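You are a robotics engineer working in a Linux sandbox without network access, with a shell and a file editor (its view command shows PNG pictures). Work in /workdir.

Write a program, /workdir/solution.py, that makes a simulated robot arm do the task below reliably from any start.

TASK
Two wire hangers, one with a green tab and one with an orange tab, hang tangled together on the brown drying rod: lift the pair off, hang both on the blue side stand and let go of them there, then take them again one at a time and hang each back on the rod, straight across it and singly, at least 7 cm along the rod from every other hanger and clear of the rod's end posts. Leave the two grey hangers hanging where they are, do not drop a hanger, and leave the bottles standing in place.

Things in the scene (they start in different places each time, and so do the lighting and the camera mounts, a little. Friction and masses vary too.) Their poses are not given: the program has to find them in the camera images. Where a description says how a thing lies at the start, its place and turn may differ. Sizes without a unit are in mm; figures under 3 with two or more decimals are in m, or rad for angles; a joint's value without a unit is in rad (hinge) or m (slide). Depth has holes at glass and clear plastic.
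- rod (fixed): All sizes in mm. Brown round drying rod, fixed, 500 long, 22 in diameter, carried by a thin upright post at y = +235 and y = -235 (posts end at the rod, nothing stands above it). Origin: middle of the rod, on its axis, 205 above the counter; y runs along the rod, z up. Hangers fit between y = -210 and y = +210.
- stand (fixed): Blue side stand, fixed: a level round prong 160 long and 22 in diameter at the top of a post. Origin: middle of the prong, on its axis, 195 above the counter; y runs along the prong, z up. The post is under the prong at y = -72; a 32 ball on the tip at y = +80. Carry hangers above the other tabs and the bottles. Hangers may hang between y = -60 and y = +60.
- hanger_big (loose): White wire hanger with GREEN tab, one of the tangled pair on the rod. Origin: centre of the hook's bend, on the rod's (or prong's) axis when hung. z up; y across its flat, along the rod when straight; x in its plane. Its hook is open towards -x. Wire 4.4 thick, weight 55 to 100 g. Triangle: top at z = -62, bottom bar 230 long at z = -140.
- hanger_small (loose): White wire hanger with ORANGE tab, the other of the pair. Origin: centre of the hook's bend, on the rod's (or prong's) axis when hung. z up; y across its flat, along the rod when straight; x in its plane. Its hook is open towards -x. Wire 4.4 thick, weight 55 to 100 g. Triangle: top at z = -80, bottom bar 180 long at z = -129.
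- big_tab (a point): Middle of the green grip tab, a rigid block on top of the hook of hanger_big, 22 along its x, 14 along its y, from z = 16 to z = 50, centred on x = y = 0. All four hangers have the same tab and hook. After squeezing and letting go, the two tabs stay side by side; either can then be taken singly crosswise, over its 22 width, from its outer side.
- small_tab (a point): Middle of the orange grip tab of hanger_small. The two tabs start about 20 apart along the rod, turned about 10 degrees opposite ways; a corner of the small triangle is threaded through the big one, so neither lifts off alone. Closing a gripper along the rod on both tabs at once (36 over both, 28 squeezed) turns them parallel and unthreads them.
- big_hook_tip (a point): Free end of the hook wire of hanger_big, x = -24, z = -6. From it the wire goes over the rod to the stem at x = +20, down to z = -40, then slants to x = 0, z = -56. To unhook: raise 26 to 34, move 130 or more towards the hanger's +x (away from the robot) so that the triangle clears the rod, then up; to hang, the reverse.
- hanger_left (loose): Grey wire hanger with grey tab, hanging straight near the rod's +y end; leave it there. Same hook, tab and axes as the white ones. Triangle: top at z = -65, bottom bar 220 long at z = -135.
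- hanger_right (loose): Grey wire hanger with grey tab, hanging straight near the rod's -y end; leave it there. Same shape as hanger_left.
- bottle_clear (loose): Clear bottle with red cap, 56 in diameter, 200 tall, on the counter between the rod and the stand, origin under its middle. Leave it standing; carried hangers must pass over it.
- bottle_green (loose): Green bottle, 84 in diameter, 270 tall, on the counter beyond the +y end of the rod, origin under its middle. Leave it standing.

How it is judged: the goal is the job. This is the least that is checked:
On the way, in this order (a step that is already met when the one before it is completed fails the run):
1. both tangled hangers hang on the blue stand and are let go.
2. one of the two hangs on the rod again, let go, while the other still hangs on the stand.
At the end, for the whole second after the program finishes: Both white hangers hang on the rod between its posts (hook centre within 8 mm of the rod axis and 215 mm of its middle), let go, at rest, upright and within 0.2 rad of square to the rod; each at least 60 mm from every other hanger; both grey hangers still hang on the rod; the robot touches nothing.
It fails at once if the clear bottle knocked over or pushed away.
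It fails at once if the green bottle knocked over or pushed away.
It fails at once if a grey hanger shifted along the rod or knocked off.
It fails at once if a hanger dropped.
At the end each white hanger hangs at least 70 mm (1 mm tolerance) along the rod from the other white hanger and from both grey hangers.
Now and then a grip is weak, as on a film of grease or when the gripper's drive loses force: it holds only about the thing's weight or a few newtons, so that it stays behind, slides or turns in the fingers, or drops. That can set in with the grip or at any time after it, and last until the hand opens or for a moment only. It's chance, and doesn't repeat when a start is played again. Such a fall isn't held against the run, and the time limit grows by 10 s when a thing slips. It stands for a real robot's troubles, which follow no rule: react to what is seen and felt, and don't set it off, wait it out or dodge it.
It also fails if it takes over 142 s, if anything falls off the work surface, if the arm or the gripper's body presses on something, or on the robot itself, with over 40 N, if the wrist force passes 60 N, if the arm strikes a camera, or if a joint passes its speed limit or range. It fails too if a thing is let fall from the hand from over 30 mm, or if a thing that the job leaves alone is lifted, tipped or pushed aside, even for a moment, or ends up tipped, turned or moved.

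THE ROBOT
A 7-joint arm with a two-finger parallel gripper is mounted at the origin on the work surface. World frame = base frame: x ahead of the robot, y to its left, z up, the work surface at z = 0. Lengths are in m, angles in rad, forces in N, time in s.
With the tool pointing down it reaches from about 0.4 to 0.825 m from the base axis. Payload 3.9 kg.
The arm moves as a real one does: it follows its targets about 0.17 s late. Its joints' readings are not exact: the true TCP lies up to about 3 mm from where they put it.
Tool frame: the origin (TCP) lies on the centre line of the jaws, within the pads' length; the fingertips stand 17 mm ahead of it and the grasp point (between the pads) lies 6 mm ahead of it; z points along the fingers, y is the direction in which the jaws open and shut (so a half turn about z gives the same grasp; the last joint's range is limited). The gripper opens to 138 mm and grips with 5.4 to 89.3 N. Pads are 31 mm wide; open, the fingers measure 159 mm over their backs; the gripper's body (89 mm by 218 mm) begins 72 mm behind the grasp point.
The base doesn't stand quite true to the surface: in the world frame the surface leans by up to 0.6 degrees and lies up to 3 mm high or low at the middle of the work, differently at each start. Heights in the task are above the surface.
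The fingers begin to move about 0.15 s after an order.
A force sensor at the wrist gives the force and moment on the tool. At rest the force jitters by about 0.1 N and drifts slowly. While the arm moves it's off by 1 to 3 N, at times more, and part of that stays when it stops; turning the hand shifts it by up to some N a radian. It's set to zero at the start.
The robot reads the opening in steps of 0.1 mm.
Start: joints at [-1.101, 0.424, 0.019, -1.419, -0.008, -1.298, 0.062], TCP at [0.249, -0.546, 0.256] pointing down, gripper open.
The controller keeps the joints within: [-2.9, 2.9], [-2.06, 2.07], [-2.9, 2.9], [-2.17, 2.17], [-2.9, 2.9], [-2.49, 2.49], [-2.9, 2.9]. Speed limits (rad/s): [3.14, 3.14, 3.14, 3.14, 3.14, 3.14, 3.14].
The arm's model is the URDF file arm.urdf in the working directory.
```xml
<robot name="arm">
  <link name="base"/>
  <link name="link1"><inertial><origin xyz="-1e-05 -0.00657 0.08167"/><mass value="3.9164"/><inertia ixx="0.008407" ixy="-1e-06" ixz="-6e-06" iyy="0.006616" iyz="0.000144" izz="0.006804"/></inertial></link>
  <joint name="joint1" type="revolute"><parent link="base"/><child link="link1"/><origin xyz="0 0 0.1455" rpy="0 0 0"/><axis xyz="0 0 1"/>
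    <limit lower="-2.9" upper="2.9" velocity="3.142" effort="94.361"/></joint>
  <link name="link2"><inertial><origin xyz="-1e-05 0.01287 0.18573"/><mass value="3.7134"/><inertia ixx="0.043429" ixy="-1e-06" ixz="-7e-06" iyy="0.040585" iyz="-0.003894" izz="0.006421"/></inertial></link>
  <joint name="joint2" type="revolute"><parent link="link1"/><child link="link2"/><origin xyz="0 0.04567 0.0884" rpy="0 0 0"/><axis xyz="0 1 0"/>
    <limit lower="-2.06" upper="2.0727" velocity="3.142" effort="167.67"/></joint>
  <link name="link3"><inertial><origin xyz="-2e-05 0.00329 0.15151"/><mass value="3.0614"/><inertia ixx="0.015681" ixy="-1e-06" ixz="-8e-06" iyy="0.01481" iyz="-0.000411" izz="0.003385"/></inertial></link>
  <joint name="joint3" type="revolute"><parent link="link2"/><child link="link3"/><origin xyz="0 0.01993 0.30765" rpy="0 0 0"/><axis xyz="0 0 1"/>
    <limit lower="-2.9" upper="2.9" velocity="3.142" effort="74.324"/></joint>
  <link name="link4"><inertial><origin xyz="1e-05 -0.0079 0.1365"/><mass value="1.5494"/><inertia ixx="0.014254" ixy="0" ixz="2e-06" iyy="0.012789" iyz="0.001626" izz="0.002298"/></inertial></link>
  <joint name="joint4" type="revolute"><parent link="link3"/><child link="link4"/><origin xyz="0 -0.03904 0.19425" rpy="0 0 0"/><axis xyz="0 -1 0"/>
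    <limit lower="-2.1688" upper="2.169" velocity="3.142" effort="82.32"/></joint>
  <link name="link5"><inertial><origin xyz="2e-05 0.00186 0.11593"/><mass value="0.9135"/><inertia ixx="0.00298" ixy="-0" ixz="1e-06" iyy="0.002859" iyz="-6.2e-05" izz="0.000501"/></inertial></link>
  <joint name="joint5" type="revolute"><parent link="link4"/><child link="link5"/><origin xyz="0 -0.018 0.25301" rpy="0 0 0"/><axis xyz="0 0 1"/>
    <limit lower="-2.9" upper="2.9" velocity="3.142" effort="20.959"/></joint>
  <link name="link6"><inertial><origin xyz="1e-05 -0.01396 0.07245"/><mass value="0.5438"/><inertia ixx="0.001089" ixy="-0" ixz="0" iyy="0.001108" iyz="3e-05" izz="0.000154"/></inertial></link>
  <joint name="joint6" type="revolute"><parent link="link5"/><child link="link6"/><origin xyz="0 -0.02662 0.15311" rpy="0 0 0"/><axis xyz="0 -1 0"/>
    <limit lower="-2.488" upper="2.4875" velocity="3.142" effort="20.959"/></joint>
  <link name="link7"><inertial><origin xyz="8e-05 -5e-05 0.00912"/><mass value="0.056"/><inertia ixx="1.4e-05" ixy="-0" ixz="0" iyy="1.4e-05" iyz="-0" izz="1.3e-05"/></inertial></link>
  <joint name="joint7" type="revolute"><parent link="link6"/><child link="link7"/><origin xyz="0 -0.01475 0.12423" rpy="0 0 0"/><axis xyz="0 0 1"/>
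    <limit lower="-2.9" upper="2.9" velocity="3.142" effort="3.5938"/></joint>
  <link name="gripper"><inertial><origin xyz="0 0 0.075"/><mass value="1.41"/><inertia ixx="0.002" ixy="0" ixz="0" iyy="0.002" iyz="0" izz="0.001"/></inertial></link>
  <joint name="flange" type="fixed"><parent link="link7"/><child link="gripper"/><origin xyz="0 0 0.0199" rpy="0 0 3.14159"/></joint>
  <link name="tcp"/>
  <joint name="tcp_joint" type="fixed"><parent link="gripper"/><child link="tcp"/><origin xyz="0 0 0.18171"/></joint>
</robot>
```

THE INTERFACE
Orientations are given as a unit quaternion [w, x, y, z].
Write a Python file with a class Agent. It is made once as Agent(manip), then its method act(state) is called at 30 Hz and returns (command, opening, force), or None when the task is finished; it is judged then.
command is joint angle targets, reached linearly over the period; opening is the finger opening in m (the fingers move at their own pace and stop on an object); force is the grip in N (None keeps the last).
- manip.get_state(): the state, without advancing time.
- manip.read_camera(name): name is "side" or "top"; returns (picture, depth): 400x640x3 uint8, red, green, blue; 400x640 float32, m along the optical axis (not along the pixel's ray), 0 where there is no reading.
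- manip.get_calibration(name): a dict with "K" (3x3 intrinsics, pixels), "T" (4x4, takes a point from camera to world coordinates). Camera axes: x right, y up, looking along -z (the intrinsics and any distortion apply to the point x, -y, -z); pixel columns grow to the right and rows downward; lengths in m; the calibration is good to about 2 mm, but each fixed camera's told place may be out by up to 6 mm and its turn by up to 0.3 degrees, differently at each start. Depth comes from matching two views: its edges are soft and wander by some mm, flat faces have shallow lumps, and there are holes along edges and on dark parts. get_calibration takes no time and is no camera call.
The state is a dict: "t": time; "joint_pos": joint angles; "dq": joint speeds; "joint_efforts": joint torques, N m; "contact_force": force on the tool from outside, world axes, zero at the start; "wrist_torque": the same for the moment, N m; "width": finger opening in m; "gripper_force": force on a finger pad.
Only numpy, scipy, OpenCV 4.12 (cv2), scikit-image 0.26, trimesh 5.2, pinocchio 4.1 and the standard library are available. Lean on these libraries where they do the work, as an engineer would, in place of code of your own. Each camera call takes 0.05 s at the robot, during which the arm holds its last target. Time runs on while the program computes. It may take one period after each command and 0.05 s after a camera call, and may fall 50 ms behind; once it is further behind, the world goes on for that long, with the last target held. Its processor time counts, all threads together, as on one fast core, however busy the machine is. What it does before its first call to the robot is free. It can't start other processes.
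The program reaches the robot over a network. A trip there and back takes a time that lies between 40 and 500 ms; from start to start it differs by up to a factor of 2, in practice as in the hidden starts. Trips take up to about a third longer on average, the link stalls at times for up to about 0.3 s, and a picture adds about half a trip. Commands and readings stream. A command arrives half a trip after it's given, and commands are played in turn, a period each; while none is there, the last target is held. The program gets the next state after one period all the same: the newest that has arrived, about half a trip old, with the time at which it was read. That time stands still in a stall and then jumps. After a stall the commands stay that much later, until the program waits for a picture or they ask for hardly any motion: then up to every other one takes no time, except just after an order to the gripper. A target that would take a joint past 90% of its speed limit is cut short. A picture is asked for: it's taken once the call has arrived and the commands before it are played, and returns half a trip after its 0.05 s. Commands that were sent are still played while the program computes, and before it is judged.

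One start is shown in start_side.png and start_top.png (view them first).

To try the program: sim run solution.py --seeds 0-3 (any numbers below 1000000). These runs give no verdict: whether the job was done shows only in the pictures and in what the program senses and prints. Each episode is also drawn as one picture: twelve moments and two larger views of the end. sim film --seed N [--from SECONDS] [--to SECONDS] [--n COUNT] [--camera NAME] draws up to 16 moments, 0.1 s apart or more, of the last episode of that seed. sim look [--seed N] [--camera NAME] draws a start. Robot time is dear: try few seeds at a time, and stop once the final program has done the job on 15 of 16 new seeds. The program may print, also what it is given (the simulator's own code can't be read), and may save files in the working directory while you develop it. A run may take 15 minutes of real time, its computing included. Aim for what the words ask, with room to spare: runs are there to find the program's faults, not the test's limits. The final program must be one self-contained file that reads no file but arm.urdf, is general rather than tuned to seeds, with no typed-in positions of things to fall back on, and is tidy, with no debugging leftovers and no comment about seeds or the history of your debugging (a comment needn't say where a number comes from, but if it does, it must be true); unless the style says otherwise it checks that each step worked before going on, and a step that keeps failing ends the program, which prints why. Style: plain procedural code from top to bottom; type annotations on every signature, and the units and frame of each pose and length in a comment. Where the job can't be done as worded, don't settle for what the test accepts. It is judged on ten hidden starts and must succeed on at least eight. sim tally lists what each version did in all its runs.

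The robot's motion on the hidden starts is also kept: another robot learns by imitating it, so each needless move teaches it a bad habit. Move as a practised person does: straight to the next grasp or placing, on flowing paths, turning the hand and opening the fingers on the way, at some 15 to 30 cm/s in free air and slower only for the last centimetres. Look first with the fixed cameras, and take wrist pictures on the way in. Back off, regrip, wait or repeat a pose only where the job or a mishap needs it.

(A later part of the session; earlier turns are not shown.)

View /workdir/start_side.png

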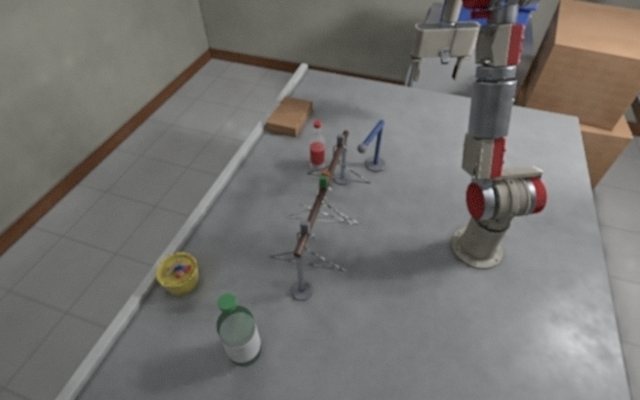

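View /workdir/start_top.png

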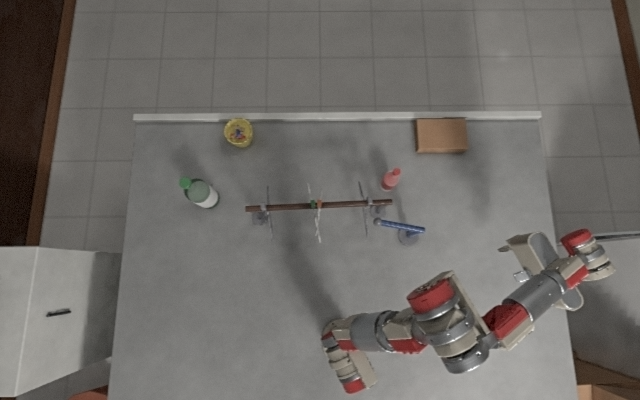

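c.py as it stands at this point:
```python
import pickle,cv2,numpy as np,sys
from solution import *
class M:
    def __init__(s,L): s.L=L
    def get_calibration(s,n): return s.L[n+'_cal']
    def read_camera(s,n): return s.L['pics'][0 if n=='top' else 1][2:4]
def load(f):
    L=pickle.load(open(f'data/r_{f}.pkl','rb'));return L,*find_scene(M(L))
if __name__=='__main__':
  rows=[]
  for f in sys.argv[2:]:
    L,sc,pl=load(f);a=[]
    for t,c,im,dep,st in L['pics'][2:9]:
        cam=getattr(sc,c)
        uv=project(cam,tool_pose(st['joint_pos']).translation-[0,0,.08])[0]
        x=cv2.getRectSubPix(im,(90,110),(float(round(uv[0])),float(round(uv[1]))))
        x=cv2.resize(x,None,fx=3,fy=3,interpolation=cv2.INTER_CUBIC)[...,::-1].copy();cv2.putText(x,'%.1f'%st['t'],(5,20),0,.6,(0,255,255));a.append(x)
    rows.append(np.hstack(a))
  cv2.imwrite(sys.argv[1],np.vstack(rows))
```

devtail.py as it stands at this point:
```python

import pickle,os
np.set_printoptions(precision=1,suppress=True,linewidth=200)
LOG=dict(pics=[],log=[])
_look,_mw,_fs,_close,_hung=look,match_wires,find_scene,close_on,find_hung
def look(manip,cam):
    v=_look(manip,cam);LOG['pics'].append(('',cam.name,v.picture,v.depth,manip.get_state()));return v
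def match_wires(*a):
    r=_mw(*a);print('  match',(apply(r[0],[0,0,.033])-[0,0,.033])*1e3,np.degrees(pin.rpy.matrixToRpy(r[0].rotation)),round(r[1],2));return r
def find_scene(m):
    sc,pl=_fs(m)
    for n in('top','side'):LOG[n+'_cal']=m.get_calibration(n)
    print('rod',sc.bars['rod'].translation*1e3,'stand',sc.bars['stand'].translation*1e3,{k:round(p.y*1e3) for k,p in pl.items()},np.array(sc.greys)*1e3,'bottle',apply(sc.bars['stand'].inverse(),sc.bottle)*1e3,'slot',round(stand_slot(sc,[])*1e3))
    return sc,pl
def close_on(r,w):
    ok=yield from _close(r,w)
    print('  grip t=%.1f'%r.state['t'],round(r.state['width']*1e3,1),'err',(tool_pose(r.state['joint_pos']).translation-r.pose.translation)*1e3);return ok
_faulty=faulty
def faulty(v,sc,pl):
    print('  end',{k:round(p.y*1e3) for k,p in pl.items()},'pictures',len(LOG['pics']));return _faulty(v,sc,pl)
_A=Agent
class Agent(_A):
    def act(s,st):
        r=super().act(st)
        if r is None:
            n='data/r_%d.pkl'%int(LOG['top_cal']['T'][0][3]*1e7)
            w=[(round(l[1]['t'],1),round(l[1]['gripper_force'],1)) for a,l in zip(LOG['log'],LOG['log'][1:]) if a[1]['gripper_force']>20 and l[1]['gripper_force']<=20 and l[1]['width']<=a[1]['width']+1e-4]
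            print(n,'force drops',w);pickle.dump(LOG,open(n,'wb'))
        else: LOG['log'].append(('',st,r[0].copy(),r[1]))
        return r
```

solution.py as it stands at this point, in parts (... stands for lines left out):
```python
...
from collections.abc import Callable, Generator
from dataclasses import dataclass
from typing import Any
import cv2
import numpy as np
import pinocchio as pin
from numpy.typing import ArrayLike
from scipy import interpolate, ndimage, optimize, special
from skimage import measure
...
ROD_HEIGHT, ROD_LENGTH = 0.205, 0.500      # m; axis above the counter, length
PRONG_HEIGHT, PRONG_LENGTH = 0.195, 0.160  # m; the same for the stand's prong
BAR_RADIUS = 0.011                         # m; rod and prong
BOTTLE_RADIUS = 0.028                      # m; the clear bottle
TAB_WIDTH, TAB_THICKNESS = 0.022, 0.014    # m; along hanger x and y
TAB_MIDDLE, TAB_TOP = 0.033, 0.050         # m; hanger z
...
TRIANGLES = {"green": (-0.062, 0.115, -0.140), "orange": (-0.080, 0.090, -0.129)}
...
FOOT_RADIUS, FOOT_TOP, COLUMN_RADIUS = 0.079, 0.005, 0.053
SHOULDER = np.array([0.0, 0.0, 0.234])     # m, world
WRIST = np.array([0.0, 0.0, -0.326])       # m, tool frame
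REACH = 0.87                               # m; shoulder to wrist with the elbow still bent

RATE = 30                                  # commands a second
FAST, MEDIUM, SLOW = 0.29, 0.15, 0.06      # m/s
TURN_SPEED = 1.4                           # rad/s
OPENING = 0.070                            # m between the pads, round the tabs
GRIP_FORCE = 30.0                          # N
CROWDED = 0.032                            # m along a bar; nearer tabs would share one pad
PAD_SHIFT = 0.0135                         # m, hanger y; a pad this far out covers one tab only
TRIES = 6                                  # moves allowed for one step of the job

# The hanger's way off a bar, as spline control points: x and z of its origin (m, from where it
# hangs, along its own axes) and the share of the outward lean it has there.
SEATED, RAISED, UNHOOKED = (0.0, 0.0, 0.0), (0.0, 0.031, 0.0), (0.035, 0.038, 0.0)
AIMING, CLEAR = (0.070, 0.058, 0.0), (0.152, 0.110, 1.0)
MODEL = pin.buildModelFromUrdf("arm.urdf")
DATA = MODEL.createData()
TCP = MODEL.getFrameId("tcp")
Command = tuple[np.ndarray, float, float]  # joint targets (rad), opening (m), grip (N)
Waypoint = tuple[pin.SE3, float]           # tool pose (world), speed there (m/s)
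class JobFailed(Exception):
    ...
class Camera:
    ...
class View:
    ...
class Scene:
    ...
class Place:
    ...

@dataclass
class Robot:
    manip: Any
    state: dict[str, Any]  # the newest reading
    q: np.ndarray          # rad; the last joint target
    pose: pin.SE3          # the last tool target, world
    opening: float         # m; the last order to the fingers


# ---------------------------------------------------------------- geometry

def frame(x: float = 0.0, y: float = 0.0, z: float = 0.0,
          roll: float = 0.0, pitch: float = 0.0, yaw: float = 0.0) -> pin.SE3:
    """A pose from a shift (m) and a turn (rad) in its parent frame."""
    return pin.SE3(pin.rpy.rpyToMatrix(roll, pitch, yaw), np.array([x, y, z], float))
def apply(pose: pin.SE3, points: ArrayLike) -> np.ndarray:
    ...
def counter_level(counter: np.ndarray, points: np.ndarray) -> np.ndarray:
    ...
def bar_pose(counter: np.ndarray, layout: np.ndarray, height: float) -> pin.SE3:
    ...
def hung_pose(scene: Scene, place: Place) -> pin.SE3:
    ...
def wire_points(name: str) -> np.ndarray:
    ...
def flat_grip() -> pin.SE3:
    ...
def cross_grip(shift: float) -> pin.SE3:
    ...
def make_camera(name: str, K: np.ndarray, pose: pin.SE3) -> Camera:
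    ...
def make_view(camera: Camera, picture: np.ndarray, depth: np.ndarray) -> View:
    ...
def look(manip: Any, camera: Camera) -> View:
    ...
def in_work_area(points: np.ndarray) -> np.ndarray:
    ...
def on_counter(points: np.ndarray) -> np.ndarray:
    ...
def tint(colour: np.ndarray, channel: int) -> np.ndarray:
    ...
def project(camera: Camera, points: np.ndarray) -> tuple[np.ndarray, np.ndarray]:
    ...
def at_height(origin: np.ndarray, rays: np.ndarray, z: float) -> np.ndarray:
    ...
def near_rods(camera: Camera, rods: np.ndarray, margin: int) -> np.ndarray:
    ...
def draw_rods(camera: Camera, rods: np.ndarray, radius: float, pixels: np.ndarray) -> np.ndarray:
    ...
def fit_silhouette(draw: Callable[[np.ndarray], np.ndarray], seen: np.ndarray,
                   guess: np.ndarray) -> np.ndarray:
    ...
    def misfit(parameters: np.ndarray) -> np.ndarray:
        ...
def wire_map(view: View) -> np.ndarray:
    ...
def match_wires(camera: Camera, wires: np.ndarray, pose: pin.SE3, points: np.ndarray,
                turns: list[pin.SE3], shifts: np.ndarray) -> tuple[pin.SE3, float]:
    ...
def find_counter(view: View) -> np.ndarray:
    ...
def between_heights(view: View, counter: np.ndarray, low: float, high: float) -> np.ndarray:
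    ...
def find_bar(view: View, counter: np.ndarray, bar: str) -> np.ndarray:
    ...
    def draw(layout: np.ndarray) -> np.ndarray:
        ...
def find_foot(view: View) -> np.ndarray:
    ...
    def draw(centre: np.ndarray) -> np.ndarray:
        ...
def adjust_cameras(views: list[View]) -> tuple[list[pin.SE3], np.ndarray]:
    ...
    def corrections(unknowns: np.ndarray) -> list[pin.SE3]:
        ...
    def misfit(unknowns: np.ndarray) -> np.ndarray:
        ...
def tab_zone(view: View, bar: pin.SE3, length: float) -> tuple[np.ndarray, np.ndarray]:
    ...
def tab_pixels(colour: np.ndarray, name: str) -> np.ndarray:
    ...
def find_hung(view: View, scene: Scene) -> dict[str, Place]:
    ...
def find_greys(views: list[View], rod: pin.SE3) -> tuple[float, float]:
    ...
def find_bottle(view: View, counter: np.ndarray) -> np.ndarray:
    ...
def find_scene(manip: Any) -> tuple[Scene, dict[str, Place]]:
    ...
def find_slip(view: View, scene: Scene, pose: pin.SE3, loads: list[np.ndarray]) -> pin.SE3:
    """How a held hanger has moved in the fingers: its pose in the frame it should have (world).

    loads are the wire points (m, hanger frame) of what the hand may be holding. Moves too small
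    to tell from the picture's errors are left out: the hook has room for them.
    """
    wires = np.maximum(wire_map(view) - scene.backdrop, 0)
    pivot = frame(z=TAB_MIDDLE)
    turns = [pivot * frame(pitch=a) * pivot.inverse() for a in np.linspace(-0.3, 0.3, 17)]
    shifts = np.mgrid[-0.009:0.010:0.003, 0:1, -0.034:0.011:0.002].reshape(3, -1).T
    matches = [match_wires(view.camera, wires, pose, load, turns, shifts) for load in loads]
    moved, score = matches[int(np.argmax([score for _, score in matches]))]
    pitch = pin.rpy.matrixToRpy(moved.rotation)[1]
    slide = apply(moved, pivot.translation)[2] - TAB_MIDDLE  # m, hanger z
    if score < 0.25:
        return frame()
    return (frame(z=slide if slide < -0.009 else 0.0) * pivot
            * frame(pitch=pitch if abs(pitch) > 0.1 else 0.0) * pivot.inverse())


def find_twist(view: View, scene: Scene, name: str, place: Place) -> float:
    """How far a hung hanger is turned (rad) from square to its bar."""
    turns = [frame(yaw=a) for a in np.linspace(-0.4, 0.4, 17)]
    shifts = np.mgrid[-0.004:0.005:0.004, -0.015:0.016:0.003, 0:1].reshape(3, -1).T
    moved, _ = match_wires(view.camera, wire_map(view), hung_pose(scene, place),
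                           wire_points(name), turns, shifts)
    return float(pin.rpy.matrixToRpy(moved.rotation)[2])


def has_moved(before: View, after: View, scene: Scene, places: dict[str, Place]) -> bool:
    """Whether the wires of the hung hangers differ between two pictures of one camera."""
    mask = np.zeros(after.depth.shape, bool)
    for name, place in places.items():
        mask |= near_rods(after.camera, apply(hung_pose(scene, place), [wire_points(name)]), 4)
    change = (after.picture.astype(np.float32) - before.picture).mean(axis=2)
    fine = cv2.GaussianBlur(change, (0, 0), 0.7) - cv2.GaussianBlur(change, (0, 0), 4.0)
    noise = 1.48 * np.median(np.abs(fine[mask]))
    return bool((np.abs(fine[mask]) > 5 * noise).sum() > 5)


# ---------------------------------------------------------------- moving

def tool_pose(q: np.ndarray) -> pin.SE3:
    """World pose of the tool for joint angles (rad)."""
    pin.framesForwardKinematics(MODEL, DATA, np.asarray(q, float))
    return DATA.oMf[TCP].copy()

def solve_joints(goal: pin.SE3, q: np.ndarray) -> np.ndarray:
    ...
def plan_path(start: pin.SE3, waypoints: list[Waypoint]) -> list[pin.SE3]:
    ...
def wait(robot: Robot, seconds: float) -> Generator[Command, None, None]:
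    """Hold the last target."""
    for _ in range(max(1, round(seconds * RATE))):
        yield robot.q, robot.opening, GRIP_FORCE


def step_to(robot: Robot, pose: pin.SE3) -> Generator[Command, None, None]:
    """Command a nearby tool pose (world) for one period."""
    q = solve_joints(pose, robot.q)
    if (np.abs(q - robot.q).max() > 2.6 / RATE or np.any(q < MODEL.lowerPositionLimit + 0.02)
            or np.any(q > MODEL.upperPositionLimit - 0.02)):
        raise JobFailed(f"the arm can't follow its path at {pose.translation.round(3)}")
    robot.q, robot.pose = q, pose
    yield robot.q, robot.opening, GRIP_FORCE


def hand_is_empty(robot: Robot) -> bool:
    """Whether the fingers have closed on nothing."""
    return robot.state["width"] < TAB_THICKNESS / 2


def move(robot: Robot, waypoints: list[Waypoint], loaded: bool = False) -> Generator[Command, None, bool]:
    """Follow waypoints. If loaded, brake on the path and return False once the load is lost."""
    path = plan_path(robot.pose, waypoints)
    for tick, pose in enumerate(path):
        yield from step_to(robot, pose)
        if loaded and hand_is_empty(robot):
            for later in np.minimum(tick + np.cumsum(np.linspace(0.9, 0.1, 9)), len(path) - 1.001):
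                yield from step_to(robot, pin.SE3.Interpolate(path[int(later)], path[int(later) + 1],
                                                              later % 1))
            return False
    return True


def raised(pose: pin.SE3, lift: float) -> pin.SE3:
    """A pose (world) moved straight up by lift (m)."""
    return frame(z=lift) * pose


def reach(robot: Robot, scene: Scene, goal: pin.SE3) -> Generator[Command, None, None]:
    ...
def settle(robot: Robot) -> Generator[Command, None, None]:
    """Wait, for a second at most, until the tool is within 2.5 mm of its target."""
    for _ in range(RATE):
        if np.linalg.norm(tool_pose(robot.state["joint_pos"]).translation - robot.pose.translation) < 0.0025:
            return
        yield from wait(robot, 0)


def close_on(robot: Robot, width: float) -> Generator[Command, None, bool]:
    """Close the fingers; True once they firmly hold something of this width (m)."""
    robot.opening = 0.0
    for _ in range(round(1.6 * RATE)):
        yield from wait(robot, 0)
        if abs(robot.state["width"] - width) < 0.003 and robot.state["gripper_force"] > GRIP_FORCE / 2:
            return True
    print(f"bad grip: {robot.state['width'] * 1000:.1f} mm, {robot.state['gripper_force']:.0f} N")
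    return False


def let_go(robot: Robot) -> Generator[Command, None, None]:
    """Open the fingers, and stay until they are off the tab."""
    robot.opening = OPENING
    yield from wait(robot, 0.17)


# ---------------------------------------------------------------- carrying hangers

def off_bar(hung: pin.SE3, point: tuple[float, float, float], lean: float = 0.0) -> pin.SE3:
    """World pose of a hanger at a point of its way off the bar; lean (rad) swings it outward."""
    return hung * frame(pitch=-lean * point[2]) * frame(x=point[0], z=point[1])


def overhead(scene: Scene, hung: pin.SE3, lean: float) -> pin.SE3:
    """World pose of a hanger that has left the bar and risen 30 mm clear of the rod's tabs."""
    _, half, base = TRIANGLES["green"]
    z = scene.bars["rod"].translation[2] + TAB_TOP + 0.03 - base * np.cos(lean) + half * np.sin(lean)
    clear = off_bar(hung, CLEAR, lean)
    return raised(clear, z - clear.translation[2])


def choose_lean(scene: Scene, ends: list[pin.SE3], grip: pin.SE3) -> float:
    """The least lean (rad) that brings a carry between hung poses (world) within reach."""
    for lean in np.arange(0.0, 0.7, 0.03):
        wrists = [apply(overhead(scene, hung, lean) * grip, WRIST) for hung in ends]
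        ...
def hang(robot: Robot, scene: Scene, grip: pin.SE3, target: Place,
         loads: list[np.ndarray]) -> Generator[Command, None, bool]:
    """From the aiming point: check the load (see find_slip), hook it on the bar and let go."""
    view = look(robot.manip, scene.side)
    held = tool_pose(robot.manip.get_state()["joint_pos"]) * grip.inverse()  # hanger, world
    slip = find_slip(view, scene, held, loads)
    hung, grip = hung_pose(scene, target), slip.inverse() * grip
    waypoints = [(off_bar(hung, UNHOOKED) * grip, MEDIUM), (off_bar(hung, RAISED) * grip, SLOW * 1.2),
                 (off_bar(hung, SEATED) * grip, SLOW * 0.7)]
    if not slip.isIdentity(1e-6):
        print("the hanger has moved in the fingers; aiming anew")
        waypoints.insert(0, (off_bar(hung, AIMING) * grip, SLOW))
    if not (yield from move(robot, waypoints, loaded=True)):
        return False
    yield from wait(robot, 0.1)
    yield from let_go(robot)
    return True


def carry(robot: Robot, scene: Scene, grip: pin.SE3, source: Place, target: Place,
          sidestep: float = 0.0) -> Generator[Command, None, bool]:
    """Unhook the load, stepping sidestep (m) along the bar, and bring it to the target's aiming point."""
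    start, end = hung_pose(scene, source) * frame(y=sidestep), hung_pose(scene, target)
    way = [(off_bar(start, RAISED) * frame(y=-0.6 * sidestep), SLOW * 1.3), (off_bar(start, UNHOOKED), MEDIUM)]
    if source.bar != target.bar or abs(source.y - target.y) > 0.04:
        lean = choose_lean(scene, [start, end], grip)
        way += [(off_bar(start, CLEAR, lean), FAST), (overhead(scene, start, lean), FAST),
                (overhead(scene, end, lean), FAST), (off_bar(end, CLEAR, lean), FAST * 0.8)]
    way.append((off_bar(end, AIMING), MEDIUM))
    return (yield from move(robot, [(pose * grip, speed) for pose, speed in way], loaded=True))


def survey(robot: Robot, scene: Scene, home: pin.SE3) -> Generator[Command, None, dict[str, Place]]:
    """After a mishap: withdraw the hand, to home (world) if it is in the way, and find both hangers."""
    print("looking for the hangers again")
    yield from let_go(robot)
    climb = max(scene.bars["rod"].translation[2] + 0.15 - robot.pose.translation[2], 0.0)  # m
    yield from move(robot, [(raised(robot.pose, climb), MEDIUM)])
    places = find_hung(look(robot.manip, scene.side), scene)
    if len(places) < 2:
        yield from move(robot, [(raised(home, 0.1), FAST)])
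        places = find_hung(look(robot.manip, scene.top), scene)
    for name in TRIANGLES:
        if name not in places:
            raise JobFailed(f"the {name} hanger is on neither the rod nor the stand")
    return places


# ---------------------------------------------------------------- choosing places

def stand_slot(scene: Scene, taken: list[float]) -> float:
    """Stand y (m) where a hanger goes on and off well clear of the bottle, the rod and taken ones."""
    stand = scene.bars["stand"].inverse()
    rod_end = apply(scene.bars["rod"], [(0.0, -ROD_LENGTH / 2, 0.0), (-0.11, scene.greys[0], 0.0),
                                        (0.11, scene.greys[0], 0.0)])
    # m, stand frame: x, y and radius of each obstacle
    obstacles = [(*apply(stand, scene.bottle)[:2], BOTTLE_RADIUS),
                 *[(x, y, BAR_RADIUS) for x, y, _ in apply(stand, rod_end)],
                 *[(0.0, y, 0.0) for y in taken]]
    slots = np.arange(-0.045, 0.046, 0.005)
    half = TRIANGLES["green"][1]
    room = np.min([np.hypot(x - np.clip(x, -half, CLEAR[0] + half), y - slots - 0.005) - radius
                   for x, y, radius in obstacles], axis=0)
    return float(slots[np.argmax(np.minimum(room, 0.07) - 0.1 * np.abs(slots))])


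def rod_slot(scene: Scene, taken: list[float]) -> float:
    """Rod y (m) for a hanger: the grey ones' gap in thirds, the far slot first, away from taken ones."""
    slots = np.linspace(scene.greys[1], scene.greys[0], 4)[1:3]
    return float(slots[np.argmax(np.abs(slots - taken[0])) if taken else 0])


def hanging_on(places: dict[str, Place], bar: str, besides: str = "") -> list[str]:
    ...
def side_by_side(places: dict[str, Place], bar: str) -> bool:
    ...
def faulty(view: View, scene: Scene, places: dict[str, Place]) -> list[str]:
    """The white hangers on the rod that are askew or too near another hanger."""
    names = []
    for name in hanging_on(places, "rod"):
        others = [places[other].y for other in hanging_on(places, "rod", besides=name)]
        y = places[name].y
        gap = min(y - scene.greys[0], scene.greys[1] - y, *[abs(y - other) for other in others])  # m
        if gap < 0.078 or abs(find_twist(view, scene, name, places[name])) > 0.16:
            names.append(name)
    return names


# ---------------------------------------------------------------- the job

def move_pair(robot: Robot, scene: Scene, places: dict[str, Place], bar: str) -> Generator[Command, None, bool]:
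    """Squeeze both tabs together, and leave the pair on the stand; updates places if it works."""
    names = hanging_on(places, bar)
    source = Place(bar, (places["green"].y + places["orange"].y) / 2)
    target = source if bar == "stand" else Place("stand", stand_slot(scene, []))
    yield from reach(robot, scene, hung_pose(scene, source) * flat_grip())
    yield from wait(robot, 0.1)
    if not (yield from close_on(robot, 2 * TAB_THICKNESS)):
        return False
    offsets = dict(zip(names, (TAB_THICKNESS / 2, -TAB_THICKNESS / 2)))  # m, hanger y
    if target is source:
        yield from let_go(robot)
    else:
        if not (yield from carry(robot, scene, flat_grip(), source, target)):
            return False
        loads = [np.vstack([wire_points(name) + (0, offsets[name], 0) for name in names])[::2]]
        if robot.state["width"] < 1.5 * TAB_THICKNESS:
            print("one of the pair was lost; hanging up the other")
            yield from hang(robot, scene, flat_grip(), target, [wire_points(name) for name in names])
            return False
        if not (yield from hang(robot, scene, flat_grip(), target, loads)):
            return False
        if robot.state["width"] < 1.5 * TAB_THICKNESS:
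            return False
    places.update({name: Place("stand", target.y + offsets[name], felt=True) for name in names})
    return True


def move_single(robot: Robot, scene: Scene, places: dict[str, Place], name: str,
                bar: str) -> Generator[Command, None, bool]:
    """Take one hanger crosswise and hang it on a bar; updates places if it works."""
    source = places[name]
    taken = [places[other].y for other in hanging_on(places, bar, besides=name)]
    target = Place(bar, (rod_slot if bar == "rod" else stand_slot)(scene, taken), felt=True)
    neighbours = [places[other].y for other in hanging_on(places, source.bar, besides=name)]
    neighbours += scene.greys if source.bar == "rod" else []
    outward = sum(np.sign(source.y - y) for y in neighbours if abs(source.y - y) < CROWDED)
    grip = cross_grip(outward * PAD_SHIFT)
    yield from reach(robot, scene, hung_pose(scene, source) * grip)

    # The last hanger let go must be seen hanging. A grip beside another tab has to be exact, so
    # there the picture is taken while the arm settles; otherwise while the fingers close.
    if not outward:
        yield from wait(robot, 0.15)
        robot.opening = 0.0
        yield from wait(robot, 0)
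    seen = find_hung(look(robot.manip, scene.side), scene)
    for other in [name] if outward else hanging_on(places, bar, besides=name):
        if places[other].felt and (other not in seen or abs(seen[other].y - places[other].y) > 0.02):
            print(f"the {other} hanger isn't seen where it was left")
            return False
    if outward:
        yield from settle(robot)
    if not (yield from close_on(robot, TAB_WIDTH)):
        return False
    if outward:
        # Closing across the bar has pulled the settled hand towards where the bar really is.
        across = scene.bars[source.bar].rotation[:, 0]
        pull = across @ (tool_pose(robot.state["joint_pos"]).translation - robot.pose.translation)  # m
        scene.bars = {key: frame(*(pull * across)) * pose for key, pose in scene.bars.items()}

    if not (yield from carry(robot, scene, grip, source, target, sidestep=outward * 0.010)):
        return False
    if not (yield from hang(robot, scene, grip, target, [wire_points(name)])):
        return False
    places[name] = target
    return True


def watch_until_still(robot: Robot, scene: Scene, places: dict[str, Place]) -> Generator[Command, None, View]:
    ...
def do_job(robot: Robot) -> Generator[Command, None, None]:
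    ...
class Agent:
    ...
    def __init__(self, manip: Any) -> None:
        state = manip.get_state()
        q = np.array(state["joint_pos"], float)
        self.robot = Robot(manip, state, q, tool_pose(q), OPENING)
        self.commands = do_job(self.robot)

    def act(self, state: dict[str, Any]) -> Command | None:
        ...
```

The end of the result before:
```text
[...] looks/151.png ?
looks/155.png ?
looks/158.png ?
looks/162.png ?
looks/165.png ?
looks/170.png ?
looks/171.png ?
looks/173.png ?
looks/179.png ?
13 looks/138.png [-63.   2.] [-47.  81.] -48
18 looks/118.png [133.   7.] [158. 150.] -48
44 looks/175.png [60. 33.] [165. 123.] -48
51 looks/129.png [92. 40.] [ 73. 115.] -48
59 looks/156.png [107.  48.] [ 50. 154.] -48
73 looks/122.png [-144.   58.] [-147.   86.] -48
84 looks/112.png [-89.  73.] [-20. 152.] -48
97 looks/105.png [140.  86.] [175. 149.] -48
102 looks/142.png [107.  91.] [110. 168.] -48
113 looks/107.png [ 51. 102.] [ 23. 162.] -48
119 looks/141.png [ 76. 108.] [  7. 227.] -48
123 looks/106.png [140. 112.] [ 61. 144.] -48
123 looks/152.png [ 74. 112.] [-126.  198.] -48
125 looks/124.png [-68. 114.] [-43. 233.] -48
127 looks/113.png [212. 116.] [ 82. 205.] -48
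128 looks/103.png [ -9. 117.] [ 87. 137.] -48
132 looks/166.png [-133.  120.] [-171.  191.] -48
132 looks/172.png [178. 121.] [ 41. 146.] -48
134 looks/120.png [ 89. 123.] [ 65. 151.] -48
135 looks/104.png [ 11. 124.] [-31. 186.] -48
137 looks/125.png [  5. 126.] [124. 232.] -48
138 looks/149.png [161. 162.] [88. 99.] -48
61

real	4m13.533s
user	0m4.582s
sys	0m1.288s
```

```bash
cd /workdir; python - <<'E'
import cv2,numpy as np
a=[]
for s in [138,118,102,108,109,115,131,132,140,144,145,146,151,155,158,162,165,170,171,173,179,175,129,156]:
    x=cv2.resize(cv2.imread(f'looks/{s}.png')[135:275,340:500],None,fx=2,fy=2,interpolation=cv2.INTER_CUBIC);cv2.putText(x,str(s),(5,20),0,.6,(0,255,255));a.append(x)
cv2.imwrite('a.png',np.vstack([np.hstack(a[i:i+6]) for i in range(0,24,6)]))
E
python - <<'E'
import sys;sys.path.insert(0,'/workdir')
from c import *
for f in('2853783','2516921','2651843'):
    L,sc,pl=load(f);S=sc.bars['stand'].inverse()
    print(apply(S,apply(sc.bars['rod'],[(0,-.25,0),(0,-.235,0),(.11,sc.greys[0],0),(-.11,sc.greys[0],0)])).round(3),apply(S,sc.bottle))
E
```

View /workdir/a.png

```text
[[ 0.067  0.05   0.01 ]
 [ 0.069  0.065  0.01 ]
 [ 0.191  0.114  0.01 ]
 [-0.025  0.155  0.01 ]] [ 0.10986724 -0.0090453  -0.00011183]
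[[ 0.069  0.038  0.01 ]
 [ 0.071  0.053  0.01 ]
 [ 0.192  0.105  0.01 ]
 [-0.024  0.144  0.01 ]] [-0.09339389  0.09991338 -0.00075242]
[[0.14  0.061 0.01 ]
 [0.141 0.076 0.01 ]
 [0.259 0.137 0.01 ]
 [0.041 0.163 0.01 ]] [ 2.61191534e-01  2.39672854e-02 -2.31961896e-05]
```

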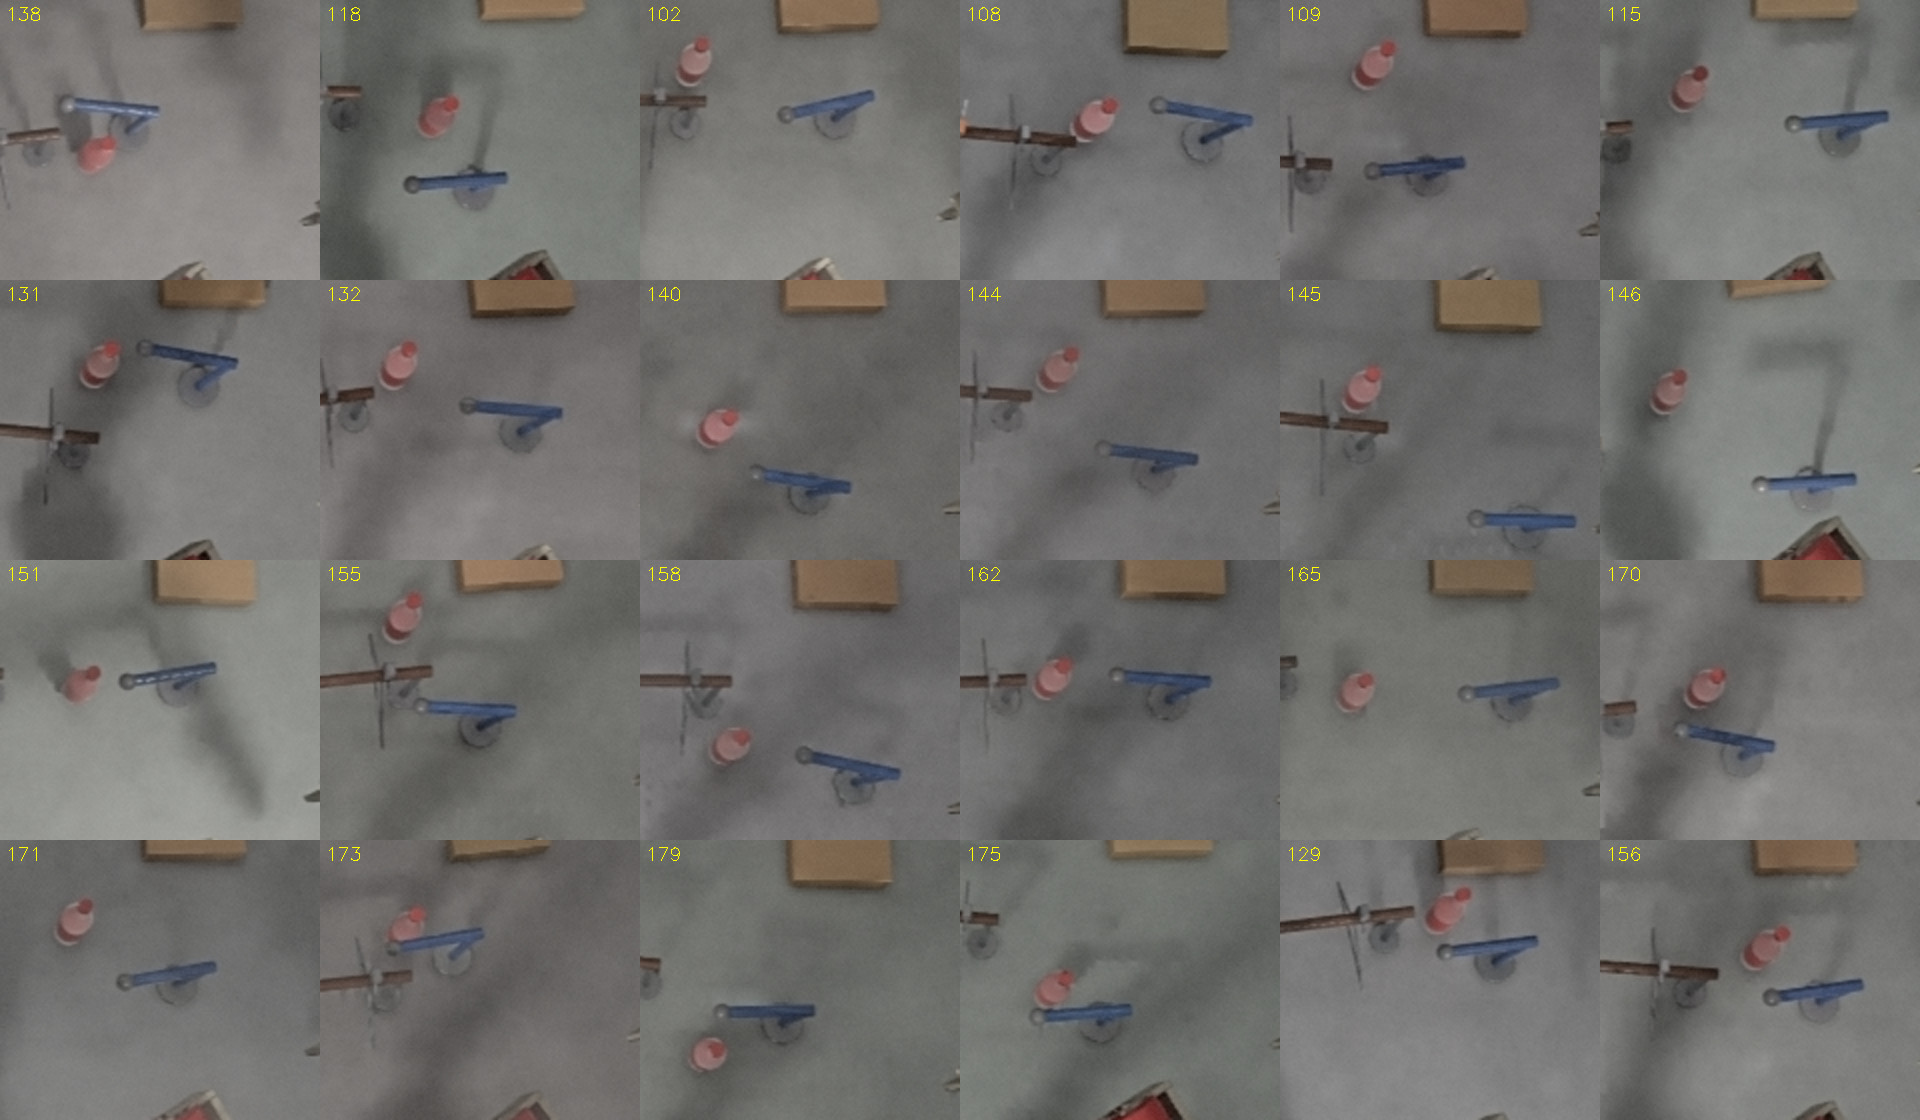

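```bash
cd /workdir; python - <<'E'
s=open('solution.py').read()
def rep(a,b,n=1):
    global s
    assert s.count(a)==n,(a,s.count(a))
    s=s.replace(a,b)
def between(a,b,new):
    global s
    i=s.index(a);j=s.index(b,i);s=s[:i]+new+s[j:]
rep('GRIP_FORCE = 30.0                          # N\n','GRIP_FORCE, HARD_FORCE = 30.0, 80.0        # N; as a rule, and when the grip feels weak\n')
rep('''    opening: float         # m; the last order to the fingers
''','''    opening: float         # m; the last order to the fingers
    force: float           # N; the grip asked of them
''')
rep('robot.q, robot.opening, GRIP_FORCE','robot.q, robot.opening, robot.force',2)
rep('tool_pose(q), OPENING)','tool_pose(q), OPENING, GRIP_FORCE)')
rep('-0.009:0.010:0.003, 0:1, -0.034:0.011:0.002','-0.008:0.013:0.004, 0:1, -0.034:0.011:0.002')
between('def find_twist','def has_moved','''def match_hung(view: View, scene: Scene, name: str, place: Place) -> tuple[float, float]:
    """How far a hung hanger seems shifted along its bar from a place (m), and turned from square (rad)."""
    turns = [frame(yaw=a) for a in np.linspace(-0.4, 0.4, 17)]
    shifts = np.mgrid[-0.004:0.005:0.004, -0.014:0.015:0.002, 0:1].reshape(3, -1).T
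    moved, _ = match_wires(view.camera, wire_map(view), hung_pose(scene, place),
                           wire_points(name), turns, shifts)
    return float(moved.translation[1]), float(pin.rpy.matrixToRpy(moved.rotation)[2])


''')
rep('''        if gap < 0.078 or abs(find_twist(view, scene, name, places[name])) > 0.16:''','''        _, twist = match_hung(view, scene, name, places[name])
        if gap < 0.078 or abs(twist) > 0.16:''')
between('def move(robot','def raised','''def grip_is_weak(robot: Robot) -> bool:
    """Whether the pads press with much less than the usual force."""
    return robot.state["gripper_force"] < GRIP_FORCE * 0.6


def move(robot: Robot, waypoints: list[Waypoint],
         must_stop: Callable[[Robot], bool] | None = None) -> Generator[Command, None, bool]:
    """Follow waypoints; brake along the path and return False if must_stop says so."""
    path = plan_path(robot.pose, waypoints)
    for tick, pose in enumerate(path):
        speed = np.linalg.norm(pose.translation - robot.pose.translation) * RATE  # m/s
        if robot.opening == 0.0 and grip_is_weak(robot):
            robot.force = HARD_FORCE
        yield from step_to(robot, pose)
        if must_stop and must_stop(robot):
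            slowing = np.linspace(1.0, 0.0, 3 + int(speed / 0.04))[1:]
            for later in np.minimum(tick + np.cumsum(slowing), len(path) - 1.001):
                before, after = path[int(later)], path[int(later) + 1]
                yield from step_to(robot, pin.SE3.Interpolate(before, after, later % 1))
            return False
    return True


''')
between('def close_on','# ---------------------------------------------------------------- carrying','''def close_on(robot: Robot, width: float) -> Generator[Command, None, bool]:
    """Close the fingers; True if they stop on something of this width (m)."""
    robot.opening = 0.0
    for _ in range(round(1.6 * RATE)):
        yield from wait(robot, 0)
        fits = abs(robot.state["width"] - width) < 0.003
        if fits and not grip_is_weak(robot):
            break
    if not fits:
        print(f"the fingers stopped at {robot.state['width'] * 1000:.0f} mm, not {width * 1000:.0f}")
    return fits


def let_go(robot: Robot) -> Generator[Command, None, None]:
    """Open the fingers, and stay until they are off the tab."""
    robot.opening, robot.force = OPENING, GRIP_FORCE
    yield from wait(robot, 0.17)


def regrip(robot: Robot, pose: pin.SE3, width: float) -> Generator[Command, None, bool]:
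    """Set the load back at a tool pose (world), open, and close again on its width (m)."""
    yield from move(robot, [(pose, SLOW)])
    yield from let_go(robot)
    for _ in range(RATE):
        if robot.state["width"] > width + 0.005:
            break
        yield from wait(robot, 0)
    return (yield from close_on(robot, width))


''')
rep('''(yield from move(robot, waypoints, loaded=True))''','(yield from move(robot, waypoints, hand_is_empty))')
between('def carry(','def survey','''def carry(robot: Robot, scene: Scene, grip: pin.SE3, width: float, source: Place, target: Place,
          sidestep: float = 0.0) -> Generator[Command, None, bool]:
    """Unhook the load and bring it to the target's aiming point; False if it was lost.

    grip is the tool in the hanger frame, width (m) the load's between the pads, and sidestep (m)
    how far along the bar it moves as it rises.
    """
    start, end = hung_pose(scene, source) * frame(y=sidestep), hung_pose(scene, target)
    way = [(off_bar(start, RAISED) * frame(y=-0.6 * sidestep), SLOW * 1.3),
           (off_bar(start, UNHOOKED), MEDIUM)]
    if source.bar != target.bar or abs(source.y - target.y) > 0.04:
        lean = choose_lean(scene, [start, end], grip)
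        out, back = [MEDIUM * 0.8 if is_tight(scene, place) else FAST for place in (source, target)]
        way += [(off_bar(start, CLEAR, lean), out), (overhead(scene, start, lean), (out + FAST) / 2),
                (overhead(scene, end, lean), (back + FAST) / 2), (off_bar(end, CLEAR, lean), back * 0.8)]
    way.append((off_bar(end, AIMING), MEDIUM))
    seated = robot.pose

    def must_stop(robot: Robot) -> bool:
        on_bar = np.linalg.norm(robot.pose.translation - seated.translation) < 0.013
        return hand_is_empty(robot) or (on_bar and grip_is_weak(robot))

    for _ in range(3):
        if (yield from move(robot, [(pose * grip, speed) for pose, speed in way], must_stop)):
            return True
        if hand_is_empty(robot):
            print("the load has slipped out of the fingers")
            return False
        print("the grip feels weak; taking it again")
        if not (yield from regrip(robot, seated, width)):
            return False
    return False


''')
between('def stand_slot','def rod_slot','''def room_on_stand(scene: Scene, y: float) -> float:
    """Gap (m) between the way on and off the prong at stand y (m) and what stands beside it."""
    stand = scene.bars["stand"].inverse()
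    rod_end = [(0.0, along, 0.0) for along in np.arange(-ROD_LENGTH / 2, scene.greys[0], 0.01)]
    grey = [(x, scene.greys[0], 0.0) for x in (-0.11, 0.11)]
    # m, stand frame: x, y and radius of the stand's post, the bottle, the rod and its grey hanger
    obstacles = np.array([(0.0, -0.072, BAR_RADIUS), (*apply(stand, scene.bottle)[:2], BOTTLE_RADIUS),
                          *[(*p[:2], 0.0) for p in apply(stand * scene.bars["rod"], rod_end + grey)]])
    half = TRIANGLES["green"][1]
    beyond = obstacles[:, 0] - np.clip(obstacles[:, 0], -half, CLEAR[0] + half)
    return float((np.hypot(beyond, obstacles[:, 1] - y) - obstacles[:, 2]).min())


def is_tight(scene: Scene, place: Place) -> bool:
    """Whether there is little room beside the way to a place."""
    return place.bar == "stand" and room_on_stand(scene, place.y) < 0.03


def stand_slot(scene: Scene, taken: list[float]) -> float:
    """Stand y (m) with most room beside it, away from taken ones (m); of equal ones, the middle."""
    slots = np.linspace(-0.048, 0.048, 49)
    room = [min(room_on_stand(scene, y), 0.06, *[abs(y - other) / 2 for other in taken]) for y in slots]
    return float(slots[np.argmax(room - 0.1 * np.abs(slots))])


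''')
rep('carry(robot, scene, flat_grip(), source, target)','carry(robot, scene, flat_grip(), 2 * TAB_THICKNESS, source, target)')
rep('''    seen = find_hung(look(robot.manip, scene.side), scene)
    for other''','''    view = look(robot.manip, scene.side)
    seen = find_hung(view, scene)
    for other''')
rep('''    if outward:
        yield from settle(robot)
''','''    shift = 0.0  # m, hanger y: where the camera will see the hanger in the hand
    if outward:
        yield from settle(robot)
    else:
        shift, _ = match_hung(view, scene, name, source)
''')
rep('''    if not (yield from carry(robot, scene, grip, source, target, sidestep=outward * 0.010)):
        return False
    if not (yield from hang(robot, scene, grip, target, [wire_points(name)])):''','''    sidestep = outward * 0.010  # m
    if source.bar == "stand" and room_on_stand(scene, source.y + sidestep) < 0.015:
        sidestep *= 0.2
    if not (yield from carry(robot, scene, grip, TAB_WIDTH, source, target, sidestep)):
        return False
    if not (yield from hang(robot, scene, grip, target, [wire_points(name) + (0, shift, 0)])):''')
# order the sections so that each uses only what stands above it
i=s.index('# ---------------------------------------------------------------- choosing places');j=s.index('# ---------------------------------------------------------------- the job')
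blk=s[i:j];s=s[:i]+s[j:];k=s.index('# ---------------------------------------------------------------- moving');s=s[:k]+blk+s[k:]
open('solution.py','w').write(s)
E
sed -i "s/'force drops',w)/'min force',min([l[1]['gripper_force'] for l in LOG['log'] if l[1]['gripper_force']>2]))/; s/'slot',round(stand_slot(sc,\[\])\*1e3))/'slot',round(stand_slot(sc,[])*1e3),'room',round(room_on_stand(sc,stand_slot(sc,[]))*1e3))/" devtail.py
cat solution.py devtail.py > dev.py; sim run dev.py --seeds 21,138,118,173,175
```

```text
seed 21: ran (36.03 s, 0.19 s of it while the program computed)
  peaks (forces smoothed over 0.04 s; joint_speed as a share of its limit): {'wrist_N': 6.66, 'joint_speed': 0.4}
  printed:
    rod [515.  103.2 205.5] stand [ 428.  -201.6  196.5] {'green': 69, 'orange': 47} [-164.2  160. ] bottle [109.9  -9.   -0.1] slot 34 room 15
      grip t=5.5 27.9 err [ 1.  -1.6  0.7]
      match [ 8.  0. -6.] [0.  2.1 0. ] 0.35
      grip t=15.3 21.8 err [-0.6  0.3  0.3]
      match [ 8.  0. -2.] [0.  2.1 0. ] 0.39
      match [0. 0. 0.] [ 0. -0.  0.] 0.52
      grip t=25.6 21.8 err [-1.1 -2.6  0.1]
      match [8. 0. 4.] [ 0. -0.  0.] 0.48
      end {'green': 59, 'orange': -53} pictures 10
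      match [-4. -6.  0.] [ 0. -0.  0.] 0.5
      match [0. 0. 0.] [ 0. -0.  0.] 0.46
    done: both white hangers hang singly on the rod
    data/r_2853783.pkl min force 29.759954810142517
seed 138: ran (41.63 s, 0.14 s of it while the program computed)
  peaks (forces smoothed over 0.04 s; joint_speed as a share of its limit): {'wrist_N': 5.32, 'joint_speed': 0.4}
  printed:
    rod [448.  136.4 204.3] stand [ 519.6 -208.   195.2] {'green': -1, 'orange': 17} [-142.7  155.3] bottle [-67.2   7.1  -0. ] slot -40 room 19
      grip t=5.4 27.9 err [-0.7 -0.2 -0.1]
      match [8. 0. 0.] [0.  2.1 0. ] 0.48
      grip t=16.0 21.8 err [ 0.2  0.1 -0. ]
    the grip feels weak; taking it again
      grip t=18.1 21.8 err [ 0.2 -0.1  0.3]
      match [ 0.  0. -2.] [-0.  -2.1  0. ] 0.45
      match [-4.  0.  0.] [ 0. -0.  0.] 0.41
      grip t=29.6 21.8 err [-0.3  0.2  0.2]
      match [0. 0. 2.] [ 0. -0.  0.] 0.49
      end {'green': -40, 'orange': 64} pictures 11
      match [-4. -6.  0.] [ 0. -0.  0.] 0.53
      match [-4. -2.  0.] [ 0. -0.  0.] 0.56
    done: both white hangers hang singly on the rod
    data/r_2597233.pkl min force 4.773515313863754
seed 118: ran (40.93 s, 0.27 s of it while the program computed)
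  peaks (forces smoothed over 0.04 s; joint_speed as a share of its limit): {'wrist_N': 4.8, 'joint_speed': 0.4}
  printed:
    rod [550.3 198.2 205.7] stand [ 374.1 -210.1  193.2] {'green': -54, 'orange': -36} [-178.6  178.6] bottle [133.3  -0.3   0.9] slot 48 room 20
      grip t=6.0 27.9 err [-0.3 -0.1  0.2]
      match [0. 0. 8.] [ 0. -0.  0.] 0.54
      grip t=16.6 21.8 err [0.4 0.  0.1]
      match [4. 0. 6.] [ 0. -0.  0.] 0.65
      match [-4.  0.  0.] [ 0. -0.  0.] 0.59
      grip t=28.4 21.8 err [-0.3  0.2  0. ]
      match [4. 0. 2.] [ 0. -0.  0.] 0.42
      end {'green': -58, 'orange': 59} pictures 11
      match [-4.  0.  0.] [ 0.  -0.   2.9] 0.54
      match [-4. -4.  0.] [ 0. -0.  0.] 0.5
    done: both white hangers hang singly on the rod
    data/r_2533299.pkl min force 4.763872161274776
seed 173: ran (42.02 s, 0.38 s of it while the program computed)
  peaks (forces smoothed over 0.04 s; joint_speed as a share of its limit): {'wrist_N': 5.24, 'joint_speed': 0.38}
  printed:
    rod [462.1  85.8 205.3] stand [ 520.7 -222.2  194.5] {'green': 3, 'orange': 23} [-180.1  191.6] bottle [50.4 29.9  2.2] slot -30 room 31
      grip t=5.7 27.9 err [-0.5 -0.  -0.1]
      match [8. 0. 0.] [ 0. -0.  0.] 0.52
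      grip t=15.4 21.8 err [-0.2  0.2  0. ]
      match [4. 0. 0.] [ 0. -0.  0.] 0.6
      match [0. 0. 0.] [ 0. -0.  0.] 0.4
      grip t=26.6 21.8 err [-0.5 -1.2  0.1]
    the grip feels weak; taking it again
      grip t=28.8 21.8 err [-0.3 -0.   0.1]
      match [ 4.  0. -2.] [ 0. -0.  0.] 0.62
      end {'green': -48, 'orange': 70} pictures 12
      match [-4.  0.  0.] [ 0. -0.  0.] 0.66
      match [-4. -6.  0.] [ 0. -0.  0.] 0.64
    done: both white hangers hang singly on the rod
    data/r_2659049.pkl min force 2.2228559106588364
seed 175: ran (41.75 s, 0.23 s of it while the program computed)
  peaks (forces smoothed over 0.04 s; joint_speed as a share of its limit): {'wrist_N': 4.43, 'joint_speed': 0.37}
  printed:
    rod [577.3 183.  205.7] stand [ 381.5 -204.9  196.6] {'green': -27, 'orange': -10} [-187.6  163.1] bottle [61.8 28.7 -0.3] slot -30 room 31
      grip t=6.2 27.9 err [-0.3  0.7  0.1]
      match [4. 0. 8.] [ 0. -0.  0.] 0.65
      grip t=16.3 21.8 err [-0.2 -0.1  0.1]
      match [4. 0. 4.] [ 0. -0.  0.] 0.67
      match [ 0. -2.  0.] [ 0.  -0.   2.9] 0.42
      grip t=28.4 21.8 err [ 0.3 -1.6  0.3]
      match [  8.   0. -12.] [ 0. -0.  0.] 0.63
    the hanger has moved in the fingers; aiming anew
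      end {'green': -64, 'orange': 49} pictures 11
      match [ 0. -4.  0.] [ 0. -0.  0.] 0.59
      match [-4. -6.  0.] [ 0. -0.  0.] 0.61
    done: both white hangers hang singly on the rod
    data/r_2386100.pkl min force 2.157174199819565
seed 21 drawn, picture: /workdir/pics/film_37_21.png
seed 118 drawn, picture: /workdir/pics/film_37_118.png
seed 138 drawn, picture: /workdir/pics/film_37_138.png
seed 173 drawn, picture: /workdir/pics/film_37_173.png
seed 175 drawn, picture: /workdir/pics/film_37_175.png
5 run
```

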